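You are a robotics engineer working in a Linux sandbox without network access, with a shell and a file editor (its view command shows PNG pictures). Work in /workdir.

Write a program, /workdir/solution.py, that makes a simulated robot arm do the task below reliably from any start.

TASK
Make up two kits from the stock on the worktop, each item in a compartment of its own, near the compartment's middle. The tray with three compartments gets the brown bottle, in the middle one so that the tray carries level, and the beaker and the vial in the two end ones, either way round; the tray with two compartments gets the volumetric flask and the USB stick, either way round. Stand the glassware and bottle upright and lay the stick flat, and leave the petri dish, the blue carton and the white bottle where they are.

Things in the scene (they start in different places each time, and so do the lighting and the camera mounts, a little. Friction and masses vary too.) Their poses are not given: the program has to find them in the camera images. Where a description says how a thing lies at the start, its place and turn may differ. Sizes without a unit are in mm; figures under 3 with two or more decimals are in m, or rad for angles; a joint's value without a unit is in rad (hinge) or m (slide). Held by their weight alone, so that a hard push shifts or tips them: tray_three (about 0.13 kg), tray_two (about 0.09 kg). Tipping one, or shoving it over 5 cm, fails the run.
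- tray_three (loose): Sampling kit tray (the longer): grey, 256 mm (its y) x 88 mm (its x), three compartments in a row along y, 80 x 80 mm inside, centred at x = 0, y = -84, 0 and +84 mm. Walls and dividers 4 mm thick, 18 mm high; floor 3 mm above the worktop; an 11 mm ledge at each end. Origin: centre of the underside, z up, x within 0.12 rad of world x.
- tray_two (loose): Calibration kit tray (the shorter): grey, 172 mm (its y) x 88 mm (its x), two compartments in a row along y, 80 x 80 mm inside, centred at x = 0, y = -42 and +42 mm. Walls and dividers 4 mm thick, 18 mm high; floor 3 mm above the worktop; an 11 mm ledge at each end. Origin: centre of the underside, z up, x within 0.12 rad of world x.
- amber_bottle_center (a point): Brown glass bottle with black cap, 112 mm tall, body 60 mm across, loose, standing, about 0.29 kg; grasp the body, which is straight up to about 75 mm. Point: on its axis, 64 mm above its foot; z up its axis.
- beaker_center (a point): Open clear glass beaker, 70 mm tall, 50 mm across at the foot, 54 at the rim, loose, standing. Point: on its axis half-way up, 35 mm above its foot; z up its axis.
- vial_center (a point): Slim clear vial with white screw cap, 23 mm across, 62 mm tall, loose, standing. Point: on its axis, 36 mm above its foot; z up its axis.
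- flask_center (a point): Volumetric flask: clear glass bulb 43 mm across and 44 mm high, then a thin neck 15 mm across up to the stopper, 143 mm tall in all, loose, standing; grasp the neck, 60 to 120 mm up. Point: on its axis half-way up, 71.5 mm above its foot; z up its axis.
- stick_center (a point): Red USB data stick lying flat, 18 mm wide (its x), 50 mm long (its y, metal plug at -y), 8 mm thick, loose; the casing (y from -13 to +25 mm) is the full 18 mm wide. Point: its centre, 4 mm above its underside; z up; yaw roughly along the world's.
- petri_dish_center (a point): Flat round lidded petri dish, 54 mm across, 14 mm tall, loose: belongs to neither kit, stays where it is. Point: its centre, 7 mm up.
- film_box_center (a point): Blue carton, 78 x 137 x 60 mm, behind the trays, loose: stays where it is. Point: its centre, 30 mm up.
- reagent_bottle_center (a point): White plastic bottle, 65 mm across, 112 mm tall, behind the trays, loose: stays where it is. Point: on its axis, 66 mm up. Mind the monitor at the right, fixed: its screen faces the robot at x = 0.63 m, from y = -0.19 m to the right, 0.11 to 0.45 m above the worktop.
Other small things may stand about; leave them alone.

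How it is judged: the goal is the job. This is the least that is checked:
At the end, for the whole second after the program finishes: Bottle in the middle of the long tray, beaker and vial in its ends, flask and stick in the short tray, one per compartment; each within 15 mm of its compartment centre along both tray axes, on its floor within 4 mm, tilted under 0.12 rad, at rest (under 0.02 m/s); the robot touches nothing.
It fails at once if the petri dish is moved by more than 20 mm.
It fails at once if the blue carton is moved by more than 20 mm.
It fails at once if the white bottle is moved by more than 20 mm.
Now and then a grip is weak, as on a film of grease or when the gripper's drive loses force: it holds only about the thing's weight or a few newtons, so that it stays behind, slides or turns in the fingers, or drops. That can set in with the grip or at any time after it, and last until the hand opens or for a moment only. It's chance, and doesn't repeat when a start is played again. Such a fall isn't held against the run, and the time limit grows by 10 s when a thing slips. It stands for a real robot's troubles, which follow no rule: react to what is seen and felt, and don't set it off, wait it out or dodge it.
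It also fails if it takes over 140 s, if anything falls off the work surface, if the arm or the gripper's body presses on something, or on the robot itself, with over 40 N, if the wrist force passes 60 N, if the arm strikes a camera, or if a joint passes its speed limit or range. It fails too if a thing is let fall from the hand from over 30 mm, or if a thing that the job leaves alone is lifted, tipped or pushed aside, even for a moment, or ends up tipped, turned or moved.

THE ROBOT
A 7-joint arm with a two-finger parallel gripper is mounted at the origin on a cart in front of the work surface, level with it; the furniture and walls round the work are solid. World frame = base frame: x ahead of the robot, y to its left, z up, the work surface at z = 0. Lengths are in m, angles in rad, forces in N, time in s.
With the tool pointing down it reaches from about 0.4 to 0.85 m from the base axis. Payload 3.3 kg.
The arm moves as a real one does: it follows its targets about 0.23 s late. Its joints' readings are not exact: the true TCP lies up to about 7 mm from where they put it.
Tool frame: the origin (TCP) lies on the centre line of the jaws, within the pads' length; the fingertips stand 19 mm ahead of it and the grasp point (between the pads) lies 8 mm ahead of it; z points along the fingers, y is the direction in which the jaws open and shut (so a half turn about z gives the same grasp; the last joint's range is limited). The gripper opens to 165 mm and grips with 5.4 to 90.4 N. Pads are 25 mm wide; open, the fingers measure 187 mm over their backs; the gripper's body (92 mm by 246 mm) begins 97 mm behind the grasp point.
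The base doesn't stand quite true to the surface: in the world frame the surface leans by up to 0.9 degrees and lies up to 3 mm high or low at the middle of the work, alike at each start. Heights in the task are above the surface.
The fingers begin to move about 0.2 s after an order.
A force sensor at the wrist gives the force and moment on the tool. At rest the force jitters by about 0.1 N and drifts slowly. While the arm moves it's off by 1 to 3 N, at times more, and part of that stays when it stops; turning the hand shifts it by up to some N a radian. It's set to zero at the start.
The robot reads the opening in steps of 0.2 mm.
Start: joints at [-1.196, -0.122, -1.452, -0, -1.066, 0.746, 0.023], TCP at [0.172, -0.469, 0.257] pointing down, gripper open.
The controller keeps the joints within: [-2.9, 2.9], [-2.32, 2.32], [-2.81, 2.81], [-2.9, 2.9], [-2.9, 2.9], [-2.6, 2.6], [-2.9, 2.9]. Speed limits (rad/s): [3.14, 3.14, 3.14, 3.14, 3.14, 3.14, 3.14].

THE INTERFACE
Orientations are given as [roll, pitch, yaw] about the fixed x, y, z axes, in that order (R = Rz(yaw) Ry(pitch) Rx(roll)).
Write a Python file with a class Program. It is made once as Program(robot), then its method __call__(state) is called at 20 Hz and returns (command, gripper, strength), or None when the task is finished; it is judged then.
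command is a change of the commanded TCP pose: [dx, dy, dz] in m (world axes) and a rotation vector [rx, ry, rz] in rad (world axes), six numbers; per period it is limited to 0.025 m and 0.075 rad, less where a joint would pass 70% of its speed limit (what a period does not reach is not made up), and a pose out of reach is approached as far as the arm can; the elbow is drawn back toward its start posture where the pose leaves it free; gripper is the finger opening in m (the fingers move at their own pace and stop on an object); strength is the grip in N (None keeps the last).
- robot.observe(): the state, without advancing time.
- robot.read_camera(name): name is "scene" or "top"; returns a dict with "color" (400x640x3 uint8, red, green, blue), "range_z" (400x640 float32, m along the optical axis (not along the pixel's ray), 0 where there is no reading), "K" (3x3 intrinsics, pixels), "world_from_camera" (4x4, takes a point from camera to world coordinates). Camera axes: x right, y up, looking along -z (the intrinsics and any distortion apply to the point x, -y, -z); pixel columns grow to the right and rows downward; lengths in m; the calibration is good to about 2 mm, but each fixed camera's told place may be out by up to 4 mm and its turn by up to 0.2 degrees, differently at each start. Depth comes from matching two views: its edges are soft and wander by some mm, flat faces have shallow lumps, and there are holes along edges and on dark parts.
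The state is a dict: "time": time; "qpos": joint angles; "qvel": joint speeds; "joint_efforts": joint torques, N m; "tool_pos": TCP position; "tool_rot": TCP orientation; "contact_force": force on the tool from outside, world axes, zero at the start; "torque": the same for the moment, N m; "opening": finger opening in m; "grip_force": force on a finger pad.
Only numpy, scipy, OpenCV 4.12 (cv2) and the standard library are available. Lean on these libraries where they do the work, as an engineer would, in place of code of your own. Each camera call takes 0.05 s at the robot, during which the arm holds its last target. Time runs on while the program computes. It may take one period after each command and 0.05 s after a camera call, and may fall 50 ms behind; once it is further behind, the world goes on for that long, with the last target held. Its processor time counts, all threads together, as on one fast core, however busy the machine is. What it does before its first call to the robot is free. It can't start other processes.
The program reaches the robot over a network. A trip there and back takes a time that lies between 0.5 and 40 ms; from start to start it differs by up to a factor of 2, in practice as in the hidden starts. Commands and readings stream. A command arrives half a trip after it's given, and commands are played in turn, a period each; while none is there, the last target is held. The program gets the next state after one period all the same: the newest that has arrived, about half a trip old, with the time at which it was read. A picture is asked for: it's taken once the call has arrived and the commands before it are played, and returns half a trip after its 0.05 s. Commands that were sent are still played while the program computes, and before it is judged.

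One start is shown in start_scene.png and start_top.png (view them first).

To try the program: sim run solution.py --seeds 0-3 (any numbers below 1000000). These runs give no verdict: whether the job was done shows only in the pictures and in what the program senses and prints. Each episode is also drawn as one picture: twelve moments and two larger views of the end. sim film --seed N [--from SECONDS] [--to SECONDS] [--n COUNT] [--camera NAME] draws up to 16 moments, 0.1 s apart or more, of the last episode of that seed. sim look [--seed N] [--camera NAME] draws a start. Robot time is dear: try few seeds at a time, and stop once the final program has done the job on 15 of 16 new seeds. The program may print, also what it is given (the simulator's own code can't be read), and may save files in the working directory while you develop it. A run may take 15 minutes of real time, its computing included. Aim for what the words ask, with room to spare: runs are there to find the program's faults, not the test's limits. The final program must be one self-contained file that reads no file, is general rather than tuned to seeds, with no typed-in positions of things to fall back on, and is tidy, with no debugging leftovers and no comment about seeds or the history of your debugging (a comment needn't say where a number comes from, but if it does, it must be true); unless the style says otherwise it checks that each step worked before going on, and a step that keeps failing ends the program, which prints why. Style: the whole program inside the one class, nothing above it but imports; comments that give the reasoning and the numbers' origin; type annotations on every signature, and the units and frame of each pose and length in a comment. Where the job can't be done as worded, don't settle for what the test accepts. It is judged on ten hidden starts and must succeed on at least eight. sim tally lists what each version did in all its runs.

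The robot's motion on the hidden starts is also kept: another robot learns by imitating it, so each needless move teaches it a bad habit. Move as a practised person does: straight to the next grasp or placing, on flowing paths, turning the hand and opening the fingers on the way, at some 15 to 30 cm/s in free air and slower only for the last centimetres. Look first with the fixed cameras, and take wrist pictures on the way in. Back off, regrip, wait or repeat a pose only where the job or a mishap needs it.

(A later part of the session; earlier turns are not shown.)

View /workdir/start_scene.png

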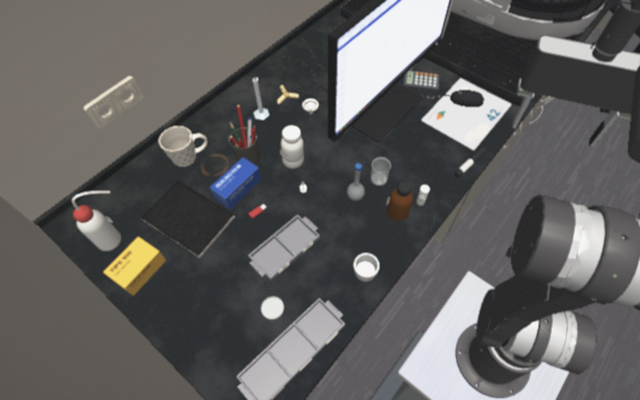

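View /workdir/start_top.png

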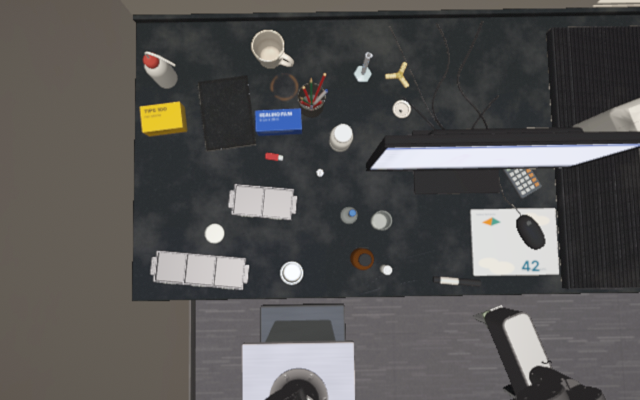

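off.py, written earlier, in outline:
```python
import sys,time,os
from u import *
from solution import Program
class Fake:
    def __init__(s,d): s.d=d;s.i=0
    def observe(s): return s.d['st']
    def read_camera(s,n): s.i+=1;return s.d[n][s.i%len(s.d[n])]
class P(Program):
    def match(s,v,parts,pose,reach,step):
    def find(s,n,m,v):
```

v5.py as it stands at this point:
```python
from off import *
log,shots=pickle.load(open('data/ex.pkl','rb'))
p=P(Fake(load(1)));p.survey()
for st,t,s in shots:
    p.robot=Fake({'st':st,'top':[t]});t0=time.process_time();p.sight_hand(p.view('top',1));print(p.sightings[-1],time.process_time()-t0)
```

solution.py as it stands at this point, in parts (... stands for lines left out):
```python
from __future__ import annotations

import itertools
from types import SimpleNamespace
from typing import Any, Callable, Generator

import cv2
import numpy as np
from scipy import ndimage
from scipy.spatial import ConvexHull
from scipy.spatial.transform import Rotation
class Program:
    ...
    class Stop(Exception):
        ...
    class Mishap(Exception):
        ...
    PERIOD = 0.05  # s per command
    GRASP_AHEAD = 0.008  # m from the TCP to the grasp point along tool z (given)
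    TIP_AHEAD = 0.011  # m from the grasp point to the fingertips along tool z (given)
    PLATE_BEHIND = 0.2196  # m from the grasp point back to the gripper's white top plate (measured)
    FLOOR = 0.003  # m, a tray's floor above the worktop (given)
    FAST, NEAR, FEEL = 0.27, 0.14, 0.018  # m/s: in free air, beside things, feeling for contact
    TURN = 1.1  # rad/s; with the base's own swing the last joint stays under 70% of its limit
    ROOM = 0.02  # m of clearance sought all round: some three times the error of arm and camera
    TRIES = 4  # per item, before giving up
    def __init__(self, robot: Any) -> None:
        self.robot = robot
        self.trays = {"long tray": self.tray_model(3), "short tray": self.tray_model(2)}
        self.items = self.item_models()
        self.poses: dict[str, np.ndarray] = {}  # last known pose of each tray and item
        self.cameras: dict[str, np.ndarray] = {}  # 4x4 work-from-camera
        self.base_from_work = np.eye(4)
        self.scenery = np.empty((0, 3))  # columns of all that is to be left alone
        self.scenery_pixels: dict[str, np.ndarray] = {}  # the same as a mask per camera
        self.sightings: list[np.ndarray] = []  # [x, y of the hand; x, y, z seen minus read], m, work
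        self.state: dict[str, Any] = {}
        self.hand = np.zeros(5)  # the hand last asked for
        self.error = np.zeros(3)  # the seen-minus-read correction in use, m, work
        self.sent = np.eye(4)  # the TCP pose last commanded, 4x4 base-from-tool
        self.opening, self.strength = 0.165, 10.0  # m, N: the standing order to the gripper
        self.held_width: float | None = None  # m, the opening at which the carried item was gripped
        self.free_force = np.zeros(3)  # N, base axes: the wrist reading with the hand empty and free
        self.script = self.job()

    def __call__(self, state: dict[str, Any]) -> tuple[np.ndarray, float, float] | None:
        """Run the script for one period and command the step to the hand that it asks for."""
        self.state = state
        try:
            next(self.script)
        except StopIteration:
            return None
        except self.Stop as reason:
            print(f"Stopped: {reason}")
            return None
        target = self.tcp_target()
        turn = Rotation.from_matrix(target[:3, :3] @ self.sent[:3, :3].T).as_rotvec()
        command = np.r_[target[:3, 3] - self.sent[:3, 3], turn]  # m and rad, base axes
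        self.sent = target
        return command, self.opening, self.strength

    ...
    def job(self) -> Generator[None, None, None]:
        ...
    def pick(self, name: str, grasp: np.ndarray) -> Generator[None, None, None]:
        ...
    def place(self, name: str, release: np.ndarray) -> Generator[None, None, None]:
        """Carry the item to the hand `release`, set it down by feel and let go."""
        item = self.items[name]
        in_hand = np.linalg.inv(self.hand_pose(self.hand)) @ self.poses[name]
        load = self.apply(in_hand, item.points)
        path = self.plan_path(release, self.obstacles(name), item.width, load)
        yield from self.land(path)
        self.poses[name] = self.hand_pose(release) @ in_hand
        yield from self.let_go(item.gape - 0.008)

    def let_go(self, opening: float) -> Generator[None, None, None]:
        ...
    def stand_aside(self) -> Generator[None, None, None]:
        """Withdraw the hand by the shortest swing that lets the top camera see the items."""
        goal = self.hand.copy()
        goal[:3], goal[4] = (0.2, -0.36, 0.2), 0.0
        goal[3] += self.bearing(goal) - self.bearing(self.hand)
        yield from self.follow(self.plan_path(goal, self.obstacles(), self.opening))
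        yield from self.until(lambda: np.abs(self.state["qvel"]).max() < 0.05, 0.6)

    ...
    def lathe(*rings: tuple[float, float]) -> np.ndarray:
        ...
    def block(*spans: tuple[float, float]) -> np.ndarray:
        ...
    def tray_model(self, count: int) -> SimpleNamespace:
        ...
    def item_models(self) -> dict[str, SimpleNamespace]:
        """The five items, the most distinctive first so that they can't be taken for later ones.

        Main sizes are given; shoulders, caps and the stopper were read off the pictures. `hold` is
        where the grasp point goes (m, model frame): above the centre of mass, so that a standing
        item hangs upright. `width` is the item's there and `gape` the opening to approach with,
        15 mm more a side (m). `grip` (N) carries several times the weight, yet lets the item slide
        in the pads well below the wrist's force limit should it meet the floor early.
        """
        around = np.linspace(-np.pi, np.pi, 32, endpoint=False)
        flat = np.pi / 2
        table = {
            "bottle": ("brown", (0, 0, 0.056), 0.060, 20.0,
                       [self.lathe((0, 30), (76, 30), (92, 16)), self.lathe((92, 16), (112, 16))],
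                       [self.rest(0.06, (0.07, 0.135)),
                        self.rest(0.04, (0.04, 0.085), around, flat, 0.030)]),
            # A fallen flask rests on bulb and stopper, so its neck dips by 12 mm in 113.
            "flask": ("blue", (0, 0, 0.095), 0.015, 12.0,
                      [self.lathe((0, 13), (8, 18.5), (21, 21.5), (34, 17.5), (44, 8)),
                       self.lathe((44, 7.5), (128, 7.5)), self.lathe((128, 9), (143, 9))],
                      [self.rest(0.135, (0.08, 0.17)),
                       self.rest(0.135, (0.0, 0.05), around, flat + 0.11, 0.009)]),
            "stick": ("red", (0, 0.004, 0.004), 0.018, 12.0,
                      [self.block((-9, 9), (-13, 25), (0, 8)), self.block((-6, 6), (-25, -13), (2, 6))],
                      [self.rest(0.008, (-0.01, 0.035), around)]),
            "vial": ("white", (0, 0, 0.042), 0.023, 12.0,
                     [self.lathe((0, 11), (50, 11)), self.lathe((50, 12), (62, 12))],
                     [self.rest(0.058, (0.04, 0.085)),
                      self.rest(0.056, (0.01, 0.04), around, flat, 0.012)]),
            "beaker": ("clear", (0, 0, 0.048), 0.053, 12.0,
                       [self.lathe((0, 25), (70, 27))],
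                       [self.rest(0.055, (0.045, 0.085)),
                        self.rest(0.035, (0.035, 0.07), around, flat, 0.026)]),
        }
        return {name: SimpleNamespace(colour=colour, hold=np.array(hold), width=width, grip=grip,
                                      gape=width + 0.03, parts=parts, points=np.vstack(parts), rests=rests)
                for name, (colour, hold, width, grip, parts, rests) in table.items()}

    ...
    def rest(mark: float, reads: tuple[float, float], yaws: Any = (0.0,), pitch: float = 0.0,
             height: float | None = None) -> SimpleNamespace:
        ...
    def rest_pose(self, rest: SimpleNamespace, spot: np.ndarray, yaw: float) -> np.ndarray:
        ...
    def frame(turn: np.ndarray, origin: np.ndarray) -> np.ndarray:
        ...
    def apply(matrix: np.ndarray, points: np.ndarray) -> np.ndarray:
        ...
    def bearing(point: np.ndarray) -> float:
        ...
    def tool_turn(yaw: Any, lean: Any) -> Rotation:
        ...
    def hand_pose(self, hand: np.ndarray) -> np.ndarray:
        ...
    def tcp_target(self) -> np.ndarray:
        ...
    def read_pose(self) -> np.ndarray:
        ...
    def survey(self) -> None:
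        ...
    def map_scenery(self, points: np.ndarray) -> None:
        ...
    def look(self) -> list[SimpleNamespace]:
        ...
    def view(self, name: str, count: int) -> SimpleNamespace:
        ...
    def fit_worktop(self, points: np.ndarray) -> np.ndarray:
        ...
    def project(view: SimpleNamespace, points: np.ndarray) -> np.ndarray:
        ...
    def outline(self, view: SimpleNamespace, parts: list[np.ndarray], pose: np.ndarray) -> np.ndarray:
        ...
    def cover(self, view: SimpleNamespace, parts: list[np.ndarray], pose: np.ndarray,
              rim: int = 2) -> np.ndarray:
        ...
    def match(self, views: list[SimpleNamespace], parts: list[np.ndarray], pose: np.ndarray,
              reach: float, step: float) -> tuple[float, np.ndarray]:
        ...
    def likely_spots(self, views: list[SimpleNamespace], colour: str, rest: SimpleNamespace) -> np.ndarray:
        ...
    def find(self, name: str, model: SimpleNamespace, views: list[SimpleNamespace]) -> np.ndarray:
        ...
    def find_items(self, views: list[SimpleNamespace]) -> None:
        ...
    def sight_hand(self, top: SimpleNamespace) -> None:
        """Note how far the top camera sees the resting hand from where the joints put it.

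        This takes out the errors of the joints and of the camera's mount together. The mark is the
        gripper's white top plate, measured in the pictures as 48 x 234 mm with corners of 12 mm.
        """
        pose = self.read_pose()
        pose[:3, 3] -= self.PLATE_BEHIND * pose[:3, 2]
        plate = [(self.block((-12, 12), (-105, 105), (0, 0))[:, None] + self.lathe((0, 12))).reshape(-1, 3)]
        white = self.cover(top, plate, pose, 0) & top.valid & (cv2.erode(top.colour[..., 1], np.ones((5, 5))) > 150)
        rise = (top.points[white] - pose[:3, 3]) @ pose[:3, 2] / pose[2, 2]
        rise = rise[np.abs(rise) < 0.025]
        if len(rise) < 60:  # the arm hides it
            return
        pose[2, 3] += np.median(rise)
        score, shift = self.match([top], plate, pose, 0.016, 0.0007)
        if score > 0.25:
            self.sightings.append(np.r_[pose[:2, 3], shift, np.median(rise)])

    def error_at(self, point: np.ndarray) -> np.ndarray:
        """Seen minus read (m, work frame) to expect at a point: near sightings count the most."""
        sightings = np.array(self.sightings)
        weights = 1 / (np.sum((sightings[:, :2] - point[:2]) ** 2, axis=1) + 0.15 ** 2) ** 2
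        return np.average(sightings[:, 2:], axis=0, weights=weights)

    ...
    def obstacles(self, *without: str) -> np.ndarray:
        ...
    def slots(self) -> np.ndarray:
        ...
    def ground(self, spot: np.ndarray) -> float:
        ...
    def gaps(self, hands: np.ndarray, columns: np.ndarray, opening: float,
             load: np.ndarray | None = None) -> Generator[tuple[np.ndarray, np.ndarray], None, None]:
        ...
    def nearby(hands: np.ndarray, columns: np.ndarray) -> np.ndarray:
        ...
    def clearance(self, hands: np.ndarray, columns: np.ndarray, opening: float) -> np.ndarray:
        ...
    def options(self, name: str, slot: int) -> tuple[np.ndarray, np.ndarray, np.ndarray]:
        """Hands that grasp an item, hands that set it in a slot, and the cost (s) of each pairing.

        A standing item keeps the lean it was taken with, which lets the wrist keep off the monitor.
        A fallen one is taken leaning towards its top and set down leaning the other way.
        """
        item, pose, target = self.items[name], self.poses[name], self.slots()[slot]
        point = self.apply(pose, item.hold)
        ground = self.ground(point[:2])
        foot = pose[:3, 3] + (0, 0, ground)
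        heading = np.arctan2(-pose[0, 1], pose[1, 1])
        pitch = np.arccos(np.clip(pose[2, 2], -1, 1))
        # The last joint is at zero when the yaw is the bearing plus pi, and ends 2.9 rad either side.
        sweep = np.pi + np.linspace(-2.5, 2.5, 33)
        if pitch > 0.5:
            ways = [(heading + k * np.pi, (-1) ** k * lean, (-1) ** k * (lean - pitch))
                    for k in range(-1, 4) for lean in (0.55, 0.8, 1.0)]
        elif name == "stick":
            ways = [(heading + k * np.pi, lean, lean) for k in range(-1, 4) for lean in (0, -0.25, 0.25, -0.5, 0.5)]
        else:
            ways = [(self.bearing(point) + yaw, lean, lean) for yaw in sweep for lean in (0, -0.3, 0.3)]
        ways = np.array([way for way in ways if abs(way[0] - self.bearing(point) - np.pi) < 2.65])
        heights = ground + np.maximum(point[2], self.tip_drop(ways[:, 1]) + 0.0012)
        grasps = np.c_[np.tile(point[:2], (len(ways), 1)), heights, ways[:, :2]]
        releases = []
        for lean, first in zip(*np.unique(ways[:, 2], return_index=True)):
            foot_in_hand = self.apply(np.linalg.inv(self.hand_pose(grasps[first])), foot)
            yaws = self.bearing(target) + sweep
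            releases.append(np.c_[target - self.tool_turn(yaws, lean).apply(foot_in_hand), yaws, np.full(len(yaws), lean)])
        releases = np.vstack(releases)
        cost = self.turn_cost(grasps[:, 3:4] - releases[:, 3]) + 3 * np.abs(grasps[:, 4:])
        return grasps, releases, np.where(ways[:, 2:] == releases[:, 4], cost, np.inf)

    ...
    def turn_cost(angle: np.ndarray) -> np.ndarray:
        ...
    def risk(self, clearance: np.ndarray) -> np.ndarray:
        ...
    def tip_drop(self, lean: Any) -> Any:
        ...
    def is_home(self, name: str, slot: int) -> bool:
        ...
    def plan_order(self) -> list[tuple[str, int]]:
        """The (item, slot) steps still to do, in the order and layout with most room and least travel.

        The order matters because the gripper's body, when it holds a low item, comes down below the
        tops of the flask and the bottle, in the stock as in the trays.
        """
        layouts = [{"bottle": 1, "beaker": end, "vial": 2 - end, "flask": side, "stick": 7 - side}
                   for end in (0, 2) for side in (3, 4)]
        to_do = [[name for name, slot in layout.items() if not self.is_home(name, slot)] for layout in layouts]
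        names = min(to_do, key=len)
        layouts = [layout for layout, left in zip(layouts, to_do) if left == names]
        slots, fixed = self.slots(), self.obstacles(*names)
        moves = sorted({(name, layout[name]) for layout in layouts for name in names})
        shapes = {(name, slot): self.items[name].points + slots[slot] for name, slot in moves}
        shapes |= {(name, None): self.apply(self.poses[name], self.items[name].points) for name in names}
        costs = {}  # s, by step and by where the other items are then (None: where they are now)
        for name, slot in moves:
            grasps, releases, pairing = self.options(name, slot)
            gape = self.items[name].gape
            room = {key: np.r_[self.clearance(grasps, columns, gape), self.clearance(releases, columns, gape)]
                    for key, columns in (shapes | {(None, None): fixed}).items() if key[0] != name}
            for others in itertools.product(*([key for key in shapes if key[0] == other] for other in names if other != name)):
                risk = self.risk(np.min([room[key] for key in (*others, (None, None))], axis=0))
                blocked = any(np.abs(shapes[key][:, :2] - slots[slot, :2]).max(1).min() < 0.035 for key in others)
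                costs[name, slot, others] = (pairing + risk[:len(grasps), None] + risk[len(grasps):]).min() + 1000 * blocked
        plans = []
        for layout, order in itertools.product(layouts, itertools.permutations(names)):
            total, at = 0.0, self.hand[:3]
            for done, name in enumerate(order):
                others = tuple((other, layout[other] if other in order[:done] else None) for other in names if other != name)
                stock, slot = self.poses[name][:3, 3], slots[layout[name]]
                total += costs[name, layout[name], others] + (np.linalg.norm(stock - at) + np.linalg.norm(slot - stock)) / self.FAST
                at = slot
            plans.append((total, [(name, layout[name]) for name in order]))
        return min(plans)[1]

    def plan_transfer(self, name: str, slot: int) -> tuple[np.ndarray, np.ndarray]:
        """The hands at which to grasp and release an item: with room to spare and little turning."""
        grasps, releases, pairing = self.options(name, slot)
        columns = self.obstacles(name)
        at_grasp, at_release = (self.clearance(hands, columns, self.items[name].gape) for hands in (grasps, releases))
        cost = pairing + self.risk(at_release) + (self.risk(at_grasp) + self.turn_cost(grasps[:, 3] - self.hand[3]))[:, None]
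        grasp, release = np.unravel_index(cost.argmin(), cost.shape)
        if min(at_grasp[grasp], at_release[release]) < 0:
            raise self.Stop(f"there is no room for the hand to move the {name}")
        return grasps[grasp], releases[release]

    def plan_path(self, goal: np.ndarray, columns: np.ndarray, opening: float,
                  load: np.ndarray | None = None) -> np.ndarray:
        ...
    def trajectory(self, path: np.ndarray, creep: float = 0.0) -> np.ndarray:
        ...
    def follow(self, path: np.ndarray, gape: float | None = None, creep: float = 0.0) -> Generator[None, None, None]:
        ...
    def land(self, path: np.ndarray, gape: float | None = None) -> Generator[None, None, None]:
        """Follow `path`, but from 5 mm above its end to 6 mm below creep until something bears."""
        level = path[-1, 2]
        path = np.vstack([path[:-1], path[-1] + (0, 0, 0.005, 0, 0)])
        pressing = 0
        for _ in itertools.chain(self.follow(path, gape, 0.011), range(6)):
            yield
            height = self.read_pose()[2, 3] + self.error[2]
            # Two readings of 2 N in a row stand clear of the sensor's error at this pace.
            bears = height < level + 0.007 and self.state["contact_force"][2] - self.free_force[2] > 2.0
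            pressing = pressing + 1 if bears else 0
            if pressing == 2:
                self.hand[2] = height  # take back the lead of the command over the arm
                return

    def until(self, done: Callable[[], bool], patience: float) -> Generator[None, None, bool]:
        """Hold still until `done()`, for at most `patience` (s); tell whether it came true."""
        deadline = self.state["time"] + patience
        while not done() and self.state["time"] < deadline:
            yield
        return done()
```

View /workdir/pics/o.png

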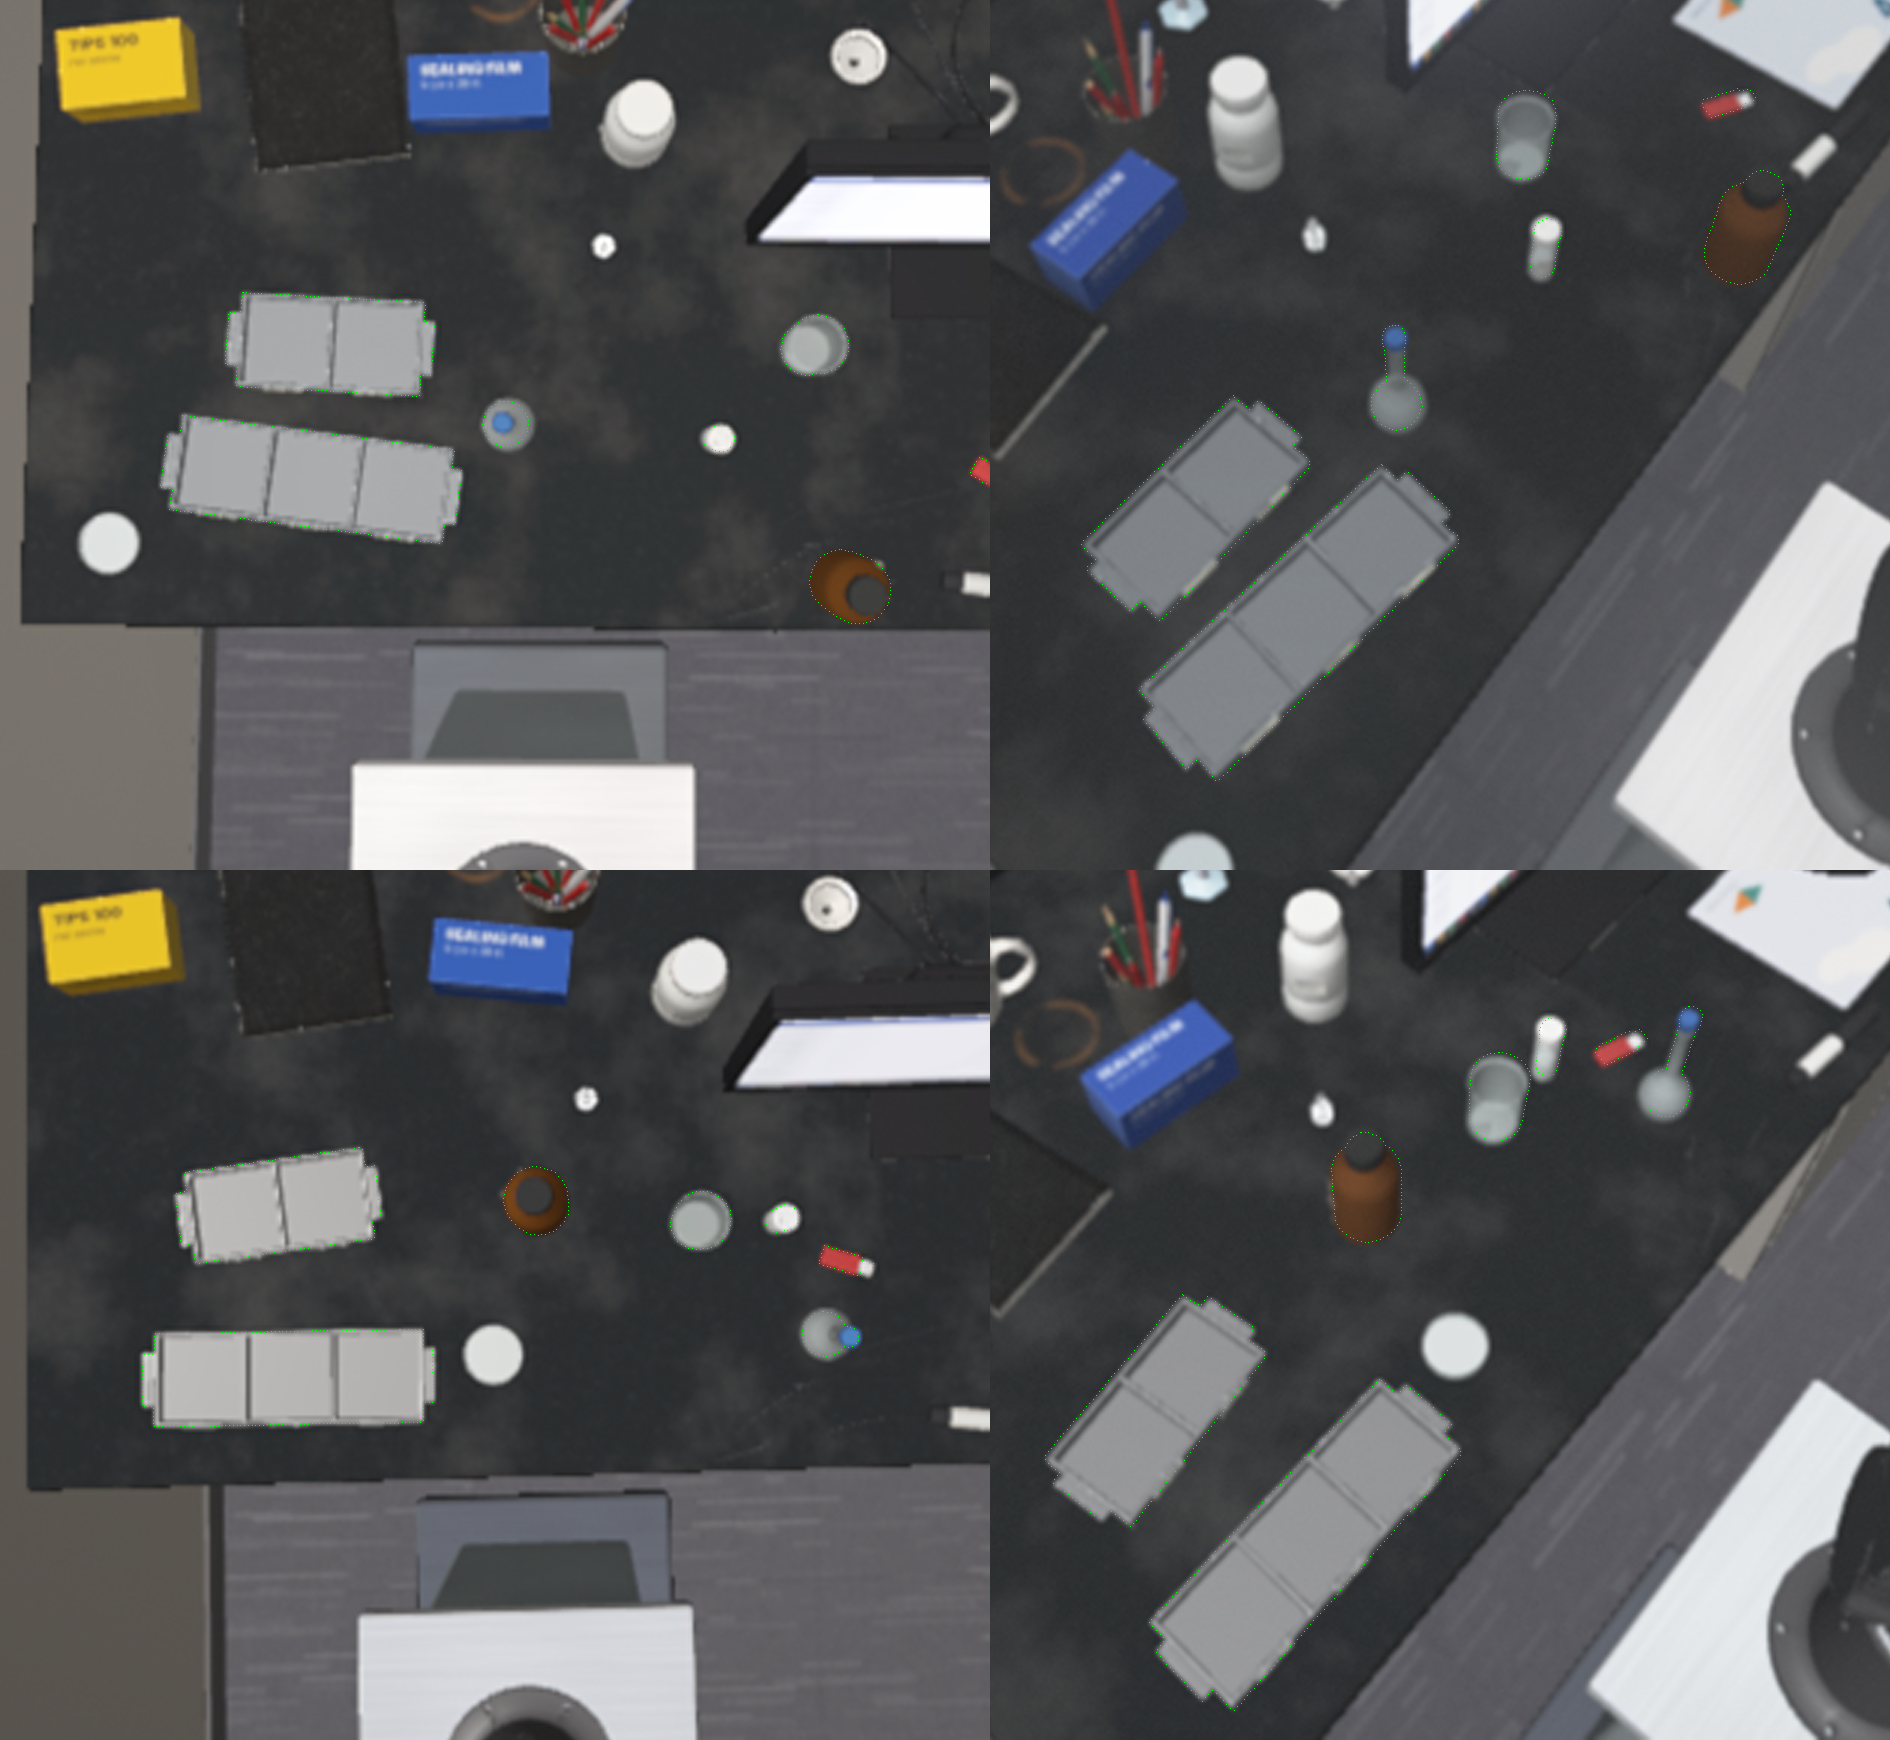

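```bash
cd /workdir; cat > v6.py <<'E'
from off import *
log,shots=pickle.load(open('data/ex.pkl','rb'))
p=Program(Fake(load(1)));p.survey()
rows=[[],[]]
g=np.stack(np.meshgrid(np.arange(-70,71)*.0005,np.arange(-280,281)*.0005,[0.]),-1)[:,:,0]
for st,t,s in shots:
    p.robot=Fake({'st':st,'top':[t],'scene':[s]})
    for j,n in enumerate(('top','scene')):
        v=p.view(n,1);pose=p.read_pose();pose[:3,3]-=p.PLATE_BEHIND*pose[:3,2];pose[2,3]-=.006
        im=cv2.remap(v.colour,p.project(v,p.apply(pose,g)).astype('f4'),None,1)[...,::-1].astype('u1')
        m=im[...,1]>150
        if m.any(): print(n,(np.flatnonzero(m.sum(0)>.5*m.sum(0).max())[[0,-1]]-70)/2,(np.flatnonzero(m.sum(1)>30)[[0,-1]]-280)/2,end=' | ')
        im=im.copy();cv2.rectangle(im,(70-48,280-234),(70+48,280+234),(0,0,255));rows[j].append(im)
    print()
cv2.imwrite('pics/o.png',np.vstack([np.hstack(r) for r in rows]))
E
python3 v6.py
```

View /workdir/pics/o.png

```text
top [-21.5  30. ] [  8.5 116.5] | scene [-21.  30.] [ 12. 116.] | 
top [-23.  30.] [-130.5  121.5] | scene [-35.  30.] [-140.  140.] | 
top [-22.  35.] [-120.5  122.5] | scene [-18.5  31.5] [-117.  123.] | 
top [-6.  26.5] [-122.  118.] | scene [-24.5  27.5] [-122.  117.] | 
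top [-13.5  27. ] [-123.5  117. ] | scene [-24.5  28. ] [-123.5  115.5] | 
top [-24.5  28. ] [-118.5  140. ] | scene [-21.   28.5] [-101.5  122. ] | 
top [-23.5  29. ] [-118.5  122.5] | scene [-23.   29.5] [-50.5 122.5] | 
top [-35.   28.5] [-140.  140.] | scene [-24.5  28.5] [-121.5  118.5] | 
top [-23.5  27.5] [-120.  120.] | scene [11.  28.5] [-40.  119.5] | 
top [-24.5  27. ] [-135.   119.5] | scene [-13.   28.5] [-120.5  119.5] | 
top [-35.   26.5] [-140.  116.] | scene [-35.   26.5] [-127.  140.] | 
top [-25.5  26.5] [-119.  120.] | scene [-10.   26.5] [-99. 121.] | 
top [-24.5  28. ] [-119.5  120. ] | scene [-14.5  28. ] [-86.5 121. ] |
```

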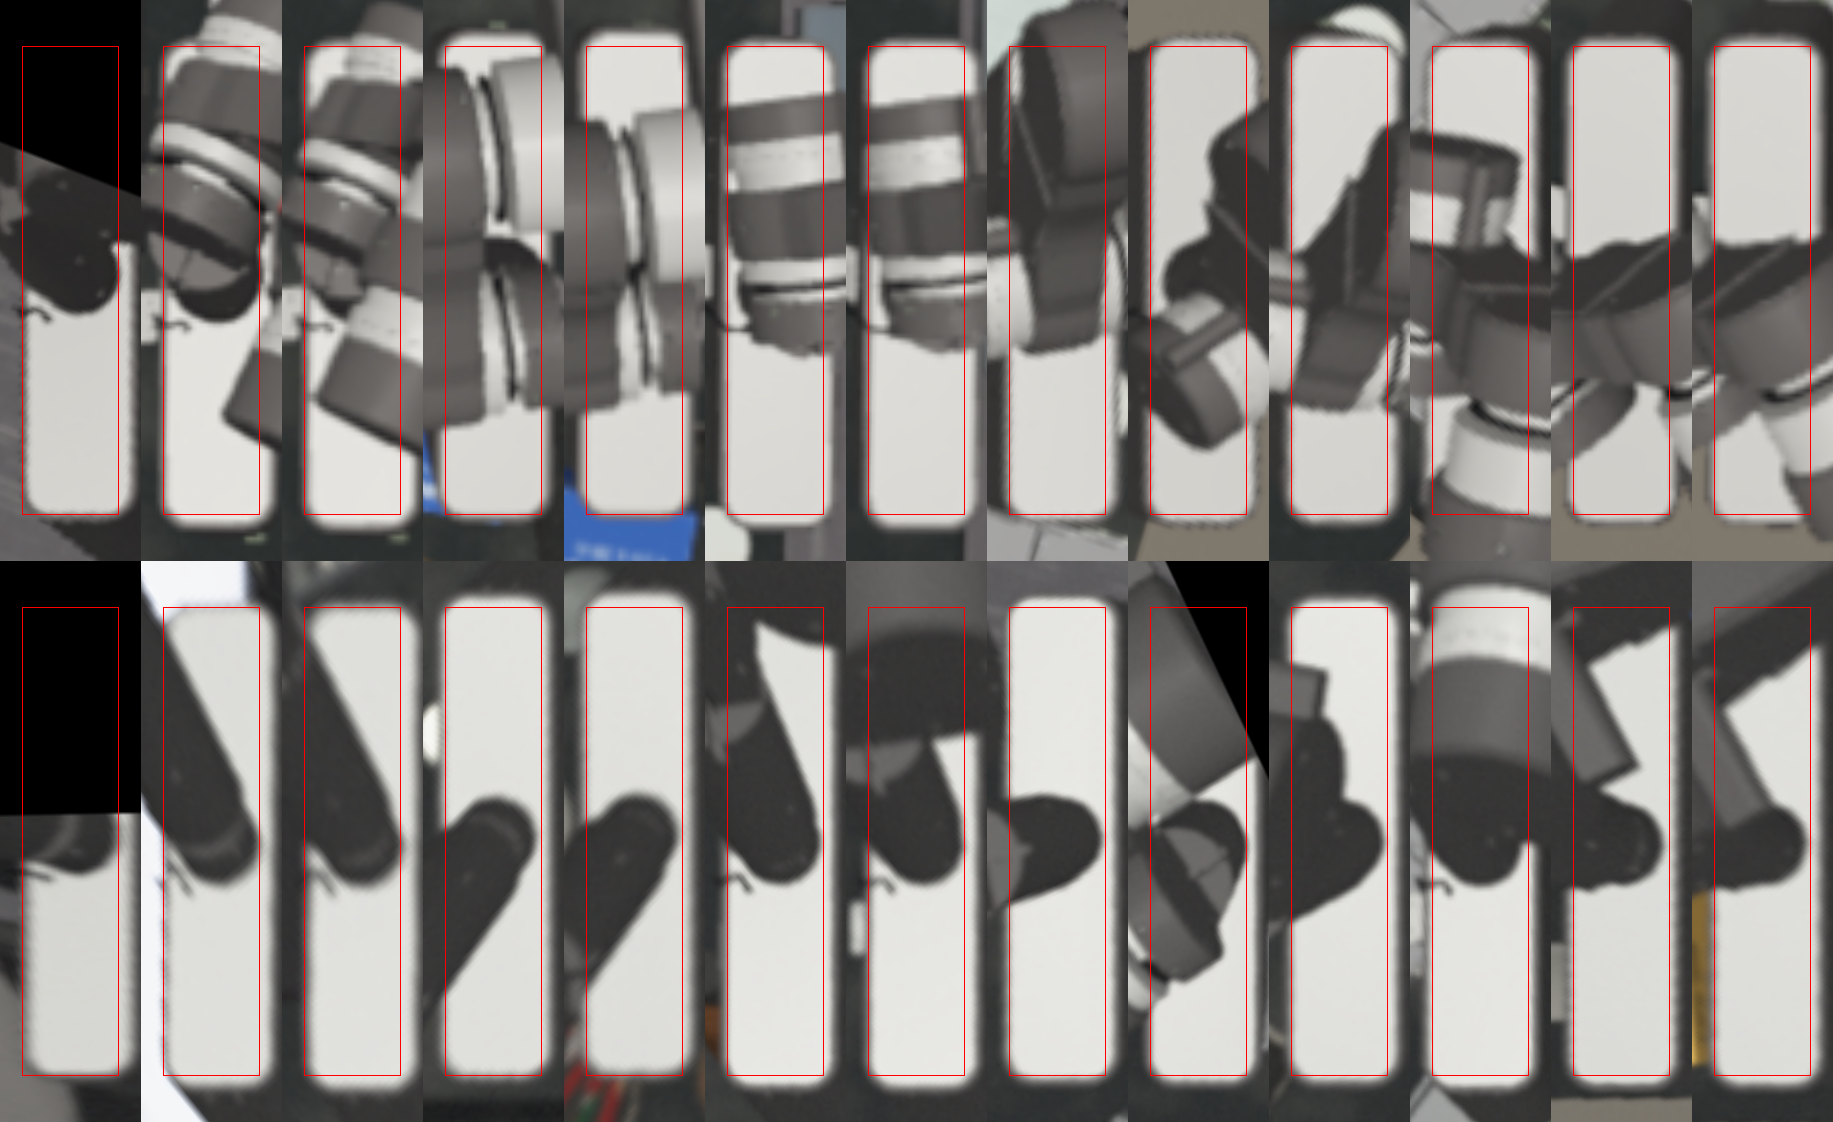

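```bash
cd /workdir; cat > ed.py <<'E'
def edit(*pairs):
    s=open('solution.py').read()
    for a,b in pairs:
        if isinstance(a,tuple):
            i=s.index(a[0]);j=s.index(a[1],i);s=s[:i]+b+s[j:]
        else:
            assert s.count(a)==1,(s.count(a),a);s=s.replace(a,b)
    open('solution.py','w').write(s)
E
python3 - <<'E'
from ed import edit
edit(
(("        gripper's white top plate, measured","    def error_at"),'''        gripper's white top plate, which the pictures show as 52.5 x 240 mm, 2 mm off the tool's axis.
        """
        pose = self.read_pose()
        pose[:3, 3] -= self.PLATE_BEHIND * pose[:3, 2]
        plate = [(self.block((-13.25, 17.25), (-109, 109), (0, 0))[:, None] + self.lathe((0, 11))).reshape(-1, 3)]
        rise = (top.points - pose[:3, 3]) @ pose[:3, 2] / pose[2, 2]  # m above the plate as read
        white = ndimage.minimum_filter(top.colour[..., 1] > 150, 5)
        white &= self.cover(top, plate, pose, 4) & (np.abs(rise) < 0.025)
        if white.sum() < 150:  # the arm hides too much of it
            return
        pose[2, 3] += np.median(rise[white])
        # Only the plate's own edges count, not those of the wrist in front of it.
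        top.edges *= (ndimage.maximum_filter(white, 13) & ~ndimage.maximum_filter(rise > 0.04, 7))[..., None]
        score, shift = self.match([top], plate, pose, 0.016, 0.0007)
        if score > 0.15:
            self.sightings.append(np.r_[pose[:2, 3], shift, np.median(rise[white])])

'''),
("import itertools\n","import itertools\nfrom collections import deque\n"),
("        self.free_force = np.zeros(3)  # N, base axes: the wrist reading with the hand empty and free\n",
 "        self.forces: deque[np.ndarray] = deque(maxlen=24)  # N, base axes: the latest wrist readings\n"),
("        self.state = state\n","        self.state = state\n        self.forces.append(state[\"contact_force\"])\n"),
('self.state["contact_force"][2] - self.free_force[2] > 2.0','self.push()[2] > 2.0'),
("    def until(",'''    def push(self) -> np.ndarray:
        """The new force on the tool (N, base axes): the recent median takes out drift and load."""
        return self.state["contact_force"] - np.median(self.forces, axis=0)

    def until('''),
(('        """Withdraw the hand by','        goal[3] +='),'''        """Swing the hand 0.7 rad to the right of all the items, where the arm hides none of them."""
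        bearing = max(min(self.bearing(self.poses[name][:3, 3]) for name in self.items) - 0.7, -1.25)
        goal = np.r_[0.4 * np.cos(bearing), 0.4 * np.sin(bearing), 0.19, self.hand[3], 0.0]
'''),
("self.let_go(item.gape - 0.008)","self.let_go(item.loose)"),
("gape=width + 0.03, parts=parts, points","gape=width + 0.03, loose=width + 0.02,\n                                      parts=parts, points"),
("            gape = self.items[name].gape\n","            gape, loose = self.items[name].gape, self.items[name].loose\n"),
("self.clearance(releases, columns, gape)","self.clearance(releases, columns, loose)"),
("        at_grasp, at_release = (self.clearance(hands, columns, self.items[name].gape) for hands in (grasps, releases))\n",
"        at_grasp = self.clearance(grasps, columns, self.items[name].gape)\n        at_release = self.clearance(releases, columns, self.items[name].loose)\n"),
)
E
python3 v5.py | tail -26
cat > tail.txt <<'E'

import pickle, traceback
np.set_printoptions(precision=4,suppress=True,linewidth=170)
Base=Program
class Rec:
    def __init__(s,r): s.r=r;s.shots=[]
    def observe(s): return s.r.observe()
    def read_camera(s,n):
        f=s.r.read_camera(n);s.shots.append((n,s.r.observe(),f));return f
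class Program(Base):
    def __init__(s,r): super().__init__(Rec(r));s.log=[]
    def __call__(s,st):
        try: r=super().__call__(st)
        except Exception: print(traceback.format_exc());r=None
        s.log.append((st,s.hand.copy(),s.sent[:3,3].copy(),s.opening,s.held_width))
        if r is None:
            print('sight',' '.join(str((x[2:]*1000).round(1)) for x in s.sightings))
            try:
              for n in s.items:
                d=s.poses[n][:2,3]-s.slots()[:,:2];k=np.linalg.norm(d,axis=1).argmin();print(n,k,(d[k]*1000).round(1),end='; ')
            except Exception: pass
            n=int(abs(s.robot.shots[0][2]['world_from_camera'][0,3])*1e9)%100000
            pickle.dump((s.log,s.robot.shots),open(f'data/r{n}.pkl','wb'));print('file',n)
        return r
    def pick(s,n,g):
        yield from super().pick(n,g)
        print('%.1f pick'%s.state['time'],n,g.round(3),'off',((s.read_pose()[:3,3]+s.error-g[:3])*1000).round(1),'w %.1f F %.1f'%(s.state['opening']*1000,s.state['grip_force']))
    def place(s,n,g):
        yield from super().place(n,g)
        print('%.1f  put'%s.state['time'],n,g.round(3),'off',((s.read_pose()[:3,3]+s.error-g[:3])*1000).round(1),'Fz %.1f'%max(f[2] for f in s.forces))
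E
cat > go.sh <<'E'
cat solution.py tail.txt > dev.py; sim run dev.py --seeds $1
E
sh go.sh 0-1
```

```text
   match 0.42 [-0.0041  0.0008]
[ 0.1777 -0.469  -0.0041  0.0008 -0.0077] 0.024085339999999955
   match 0.28 [-0.0013  0.0022]
[ 0.5023 -0.2413 -0.0013  0.0022 -0.0063] 0.025569779999999986
   match 0.25 [-0.0013  0.0036]
[ 0.5009 -0.2412 -0.0013  0.0036 -0.0061] 0.022383390000000003
   match 0.28 [-0.0027 -0.0013]
[ 0.6035  0.059  -0.0027 -0.0013 -0.0063] 0.023290420000000034
   match 0.36 [-0.0034 -0.0013]
[ 0.6021  0.0595 -0.0034 -0.0013 -0.0051] 0.024958869999999966
   match 0.48 [0.0008 0.0022]
[ 0.333   0.0288  0.0008  0.0022 -0.0058] 0.024583620000000028
   match 0.5 [-0.0006  0.0022]
[ 0.3308  0.029  -0.0006  0.0022 -0.0065] 0.025127259999999874
   match 0.32 [-0.0013 -0.0006]
[ 0.3024  0.149  -0.0013 -0.0006 -0.0064] 0.022844859999999967
   match 0.49 [0.0001 0.0001]
[ 0.3032  0.3481  0.0001  0.0001 -0.0059] 0.023723199999999833
   match 0.48 [ 0.0008 -0.0006]
[ 0.4516  0.2496  0.0008 -0.0006 -0.0055] 0.02276661000000013
   match 0.25 [-0.0006  0.0022]
[ 0.4515  0.2483 -0.0006  0.0022 -0.0058] 0.02293871000000003
   match 0.46 [0.0008 0.0001]
[ 0.602   0.3186  0.0008  0.0001 -0.0061] 0.023858919999999895
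   match 0.46 [0.0001 0.0001]
[ 0.601   0.319   0.0001  0.0001 -0.0064] 0.024886959999999902
seed 0: ran (28.76 s, 2.88 s of it while the program computed)
  peaks (forces smoothed over 0.04 s; joint_speed as a share of its limit): {'wrist_N': 14.0, 'joint_speed': 0.17}
  printed:
    4.5 s, stick: no proper grip (10.9 N at 41 mm); looking again
    11.5 s, stick: no proper grip (0.0 N at 1 mm); looking again
    18.5 s, stick: no proper grip (0.0 N at 1 mm); looking again
    24.5 s, stick: no proper grip (12.1 N at 38 mm); looking again
    Stopped: the stick is not in place after 4 tries
    sight [ 0.1 -2.7 -5.6] [ 1.5 -1.3 -6.5] [ 1.5 -1.3 -5.9] [ 2.2 -1.3 -6.9] [ 1.5 -2.  -6.4] [ 0.8 -2.  -6.7] [ 0.8 -1.3 -5.9] [ 0.8 -1.3 -6.5] [ 0.8 -1.3 -6.6]
    bottle 0 [ -84.5 -416.1]; flask 0 [ 62.5 -98.6]; stick 0 [  -9.5 -588.6]; vial 0 [  49.  -297.1]; beaker 0 [ 136.  -385.1]; file 96723
seed 1: ran (30.37 s, 2.81 s of it while the program computed)
  peaks (forces smoothed over 0.04 s; joint_speed as a share of its limit): {'wrist_N': 12.49, 'joint_speed': 0.16}
  printed:
    5.3 s, stick: no proper grip (0.0 N at 1 mm); looking again
    12.3 s, stick: no proper grip (0.0 N at 1 mm); looking again
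    19.2 s, stick: no proper grip (0.0 N at 1 mm); looking again
    26.1 s, stick: no proper grip (0.0 N at 1 mm); looking again
    Stopped: the stick is not in place after 4 tries
    sight [-3.4  0.8 -7.9] [-2.7  1.5 -8.5] [-2.7  1.5 -8. ] [-2.7  2.2 -9.7] [-2.7  2.2 -7.8] [-2.7  2.2 -8.3] [-3.4  1.5 -7.8] [-2.7  2.2 -8.3] [-2.7  2.2 -7.8]
    bottle 0 [   6.2 -251.2]; flask 3 [   2.5 -261.2]; stick 3 [-152.5 -605.2]; vial 0 [ -64.3 -348.2]; beaker 0 [ -79.3 -441.7]; file 80223
seed 0 drawn, picture: /workdir/pics/film_7_0.png
seed 1 drawn, picture: /workdir/pics/film_7_1.png
2 run
```

```bash
cd /workdir; python3 - <<'E'
from ed import edit
edit(("(heading + k * np.pi, lean, lean) for k in range(-1, 4)","(heading + (k + 0.5) * np.pi, lean, lean)\n                    for k in range(-2, 4)"))
E
sh go.sh 0-1
```

```text
seed 0: ran (45.27 s, 7.27 s of it while the program computed)
  peaks (forces smoothed over 0.04 s; joint_speed as a share of its limit): {'wrist_N': 20.18, 'joint_speed': 0.43}
  printed:
    4.4 pick stick [ 0.424 -0.442  0.012  1.031  0.   ] off [-2.2 -0.3 -0.7] w 17.9 F 12.0
    8.7  put stick [0.544 0.149 0.015 1.526 0.   ] off [-1.3 -1.9 -1.7] Fz 6.5
    11.2 pick flask [0.471 0.02  0.095 1.465 0.   ] off [-0.9 -1.1  3. ] w 14.7 F 12.0
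    13.5  put flask [0.548 0.228 0.098 1.505 0.   ] off [-0.1 -3.1  3.5] Fz 15.4
    17.3 pick beaker [ 0.544 -0.266  0.048  0.186  0.   ] off [-1.1 -1.1  3. ] w 52.5 F 12.0
    20.4  put beaker [0.409 0.119 0.051 0.924 0.   ] off [-0.9 -2.2  3.4] Fz 20.6
    23.9 pick bottle [ 0.324 -0.298  0.056  0.993  0.   ] off [-0.3 -1.   3. ] w 58.8 F 20.0
    27.5  put bottle [0.418 0.202 0.059 1.091 0.   ] off [-0.7 -2.6  3.2] Fz 18.3
    30.9 pick vial [ 0.457 -0.179  0.042  1.52   0.   ] off [-1.1 -1.2  3. ] w 22.7 F 12.0
    34.4  put vial [0.428 0.285 0.045 1.854 0.   ] off [-0.7 -2.8  2.4] Fz 14.6
    Stopped: there is no room for the hand to move the beaker
    sight [ 0.1 -2.7 -5.6] [-2.  -2.7 -6.8] [ 4.3 -5.5 -5. ] [ 4.3 -4.1 -5.2] [ 5.  -4.1 -5.4] [-1.3 -2.  -2.7] [ 2.9 -4.1 -6.1] [-0.6 -3.4 -5.8] [ 2.9 -4.8 -4.9] [ 2.2 -4.1 -5.9] [ 6.4 -4.1 -4.6]
    bottle 1 [-2.5 -0.5]; flask 4 [-3.1 -7.4]; stick 3 [ 2.1 -2.1]; vial 2 [-1.5  2.6]; beaker 4 [23.9  6.1]; file 96723
seed 1: ran (44.83 s, 7.25 s of it while the program computed)
  peaks (forces smoothed over 0.04 s; joint_speed as a share of its limit): {'wrist_N': 18.5, 'joint_speed': 0.42}
  printed:
    4.5 pick stick [ 0.468 -0.387  0.012  0.761  0.   ] off [-2.4 -0.5 -1. ] w 17.9 F 12.0
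    8.7  put stick [0.58  0.186 0.015 1.415 0.   ] off [-1.2 -1.3 -3.5] Fz 1.4
    11.5 pick flask [ 0.582 -0.079  0.095  1.444  0.   ] off [-1.1 -1.1  3. ] w 14.7 F 12.0
    14.2  put flask [0.588 0.266 0.098 1.378 0.   ] off [ 0.5 -3.   2.4] Fz 13.7
    17.6 pick bottle [ 0.463 -0.047  0.056  1.791  0.   ] off [-0.5 -1.   3.1] w 59.1 F 20.0
    20.2  put bottle [0.45  0.288 0.059 2.149 0.   ] off [ 0.7 -1.9  4.8] Fz 17.9
    23.7 pick vial [ 0.392 -0.144  0.042  1.854  0.   ] off [-1.1 -1.1  3. ] w 22.7 F 12.0
    26.4  put vial [0.457 0.205 0.045 1.532 0.   ] off [ 0.2 -1.8  3.7] Fz 18.5
    29.8 pick beaker [ 0.378 -0.237  0.048  1.487  0.   ] off [-1.  -1.1  3. ] w 51.9 F 12.0
    33.7  put beaker [0.444 0.372 0.051 1.495 0.   ] off [ 0.8 -1.8  3.9] Fz 15.5
    Stopped: there is no room for the hand to move the vial
    sight [-3.4  0.8 -7.9] [-6.2  1.5 -8.2] [-1.3 -1.3 -7.2] [-3.4  0.1 -8.2] [-1.3 -2.7 -3.7] [-2.   0.1 -7.2] [-0.6 -0.6 -5.9] [-2.   0.8 -7.5] [-2.7 -1.3 -6.5] [-3.4  0.1 -7.2] [-1.3 -1.3 -6.3]
    bottle 1 [-1.  0.]; flask 4 [-1.5  0.7]; stick 3 [1.5 2.3]; vial 0 [-141.3 -658.5]; beaker 1 [-44.5  11.1]; file 80223
seed 0 drawn, picture: /workdir/pics/film_9_0.png
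seed 1 drawn, picture: /workdir/pics/film_9_1.png
2 run
```

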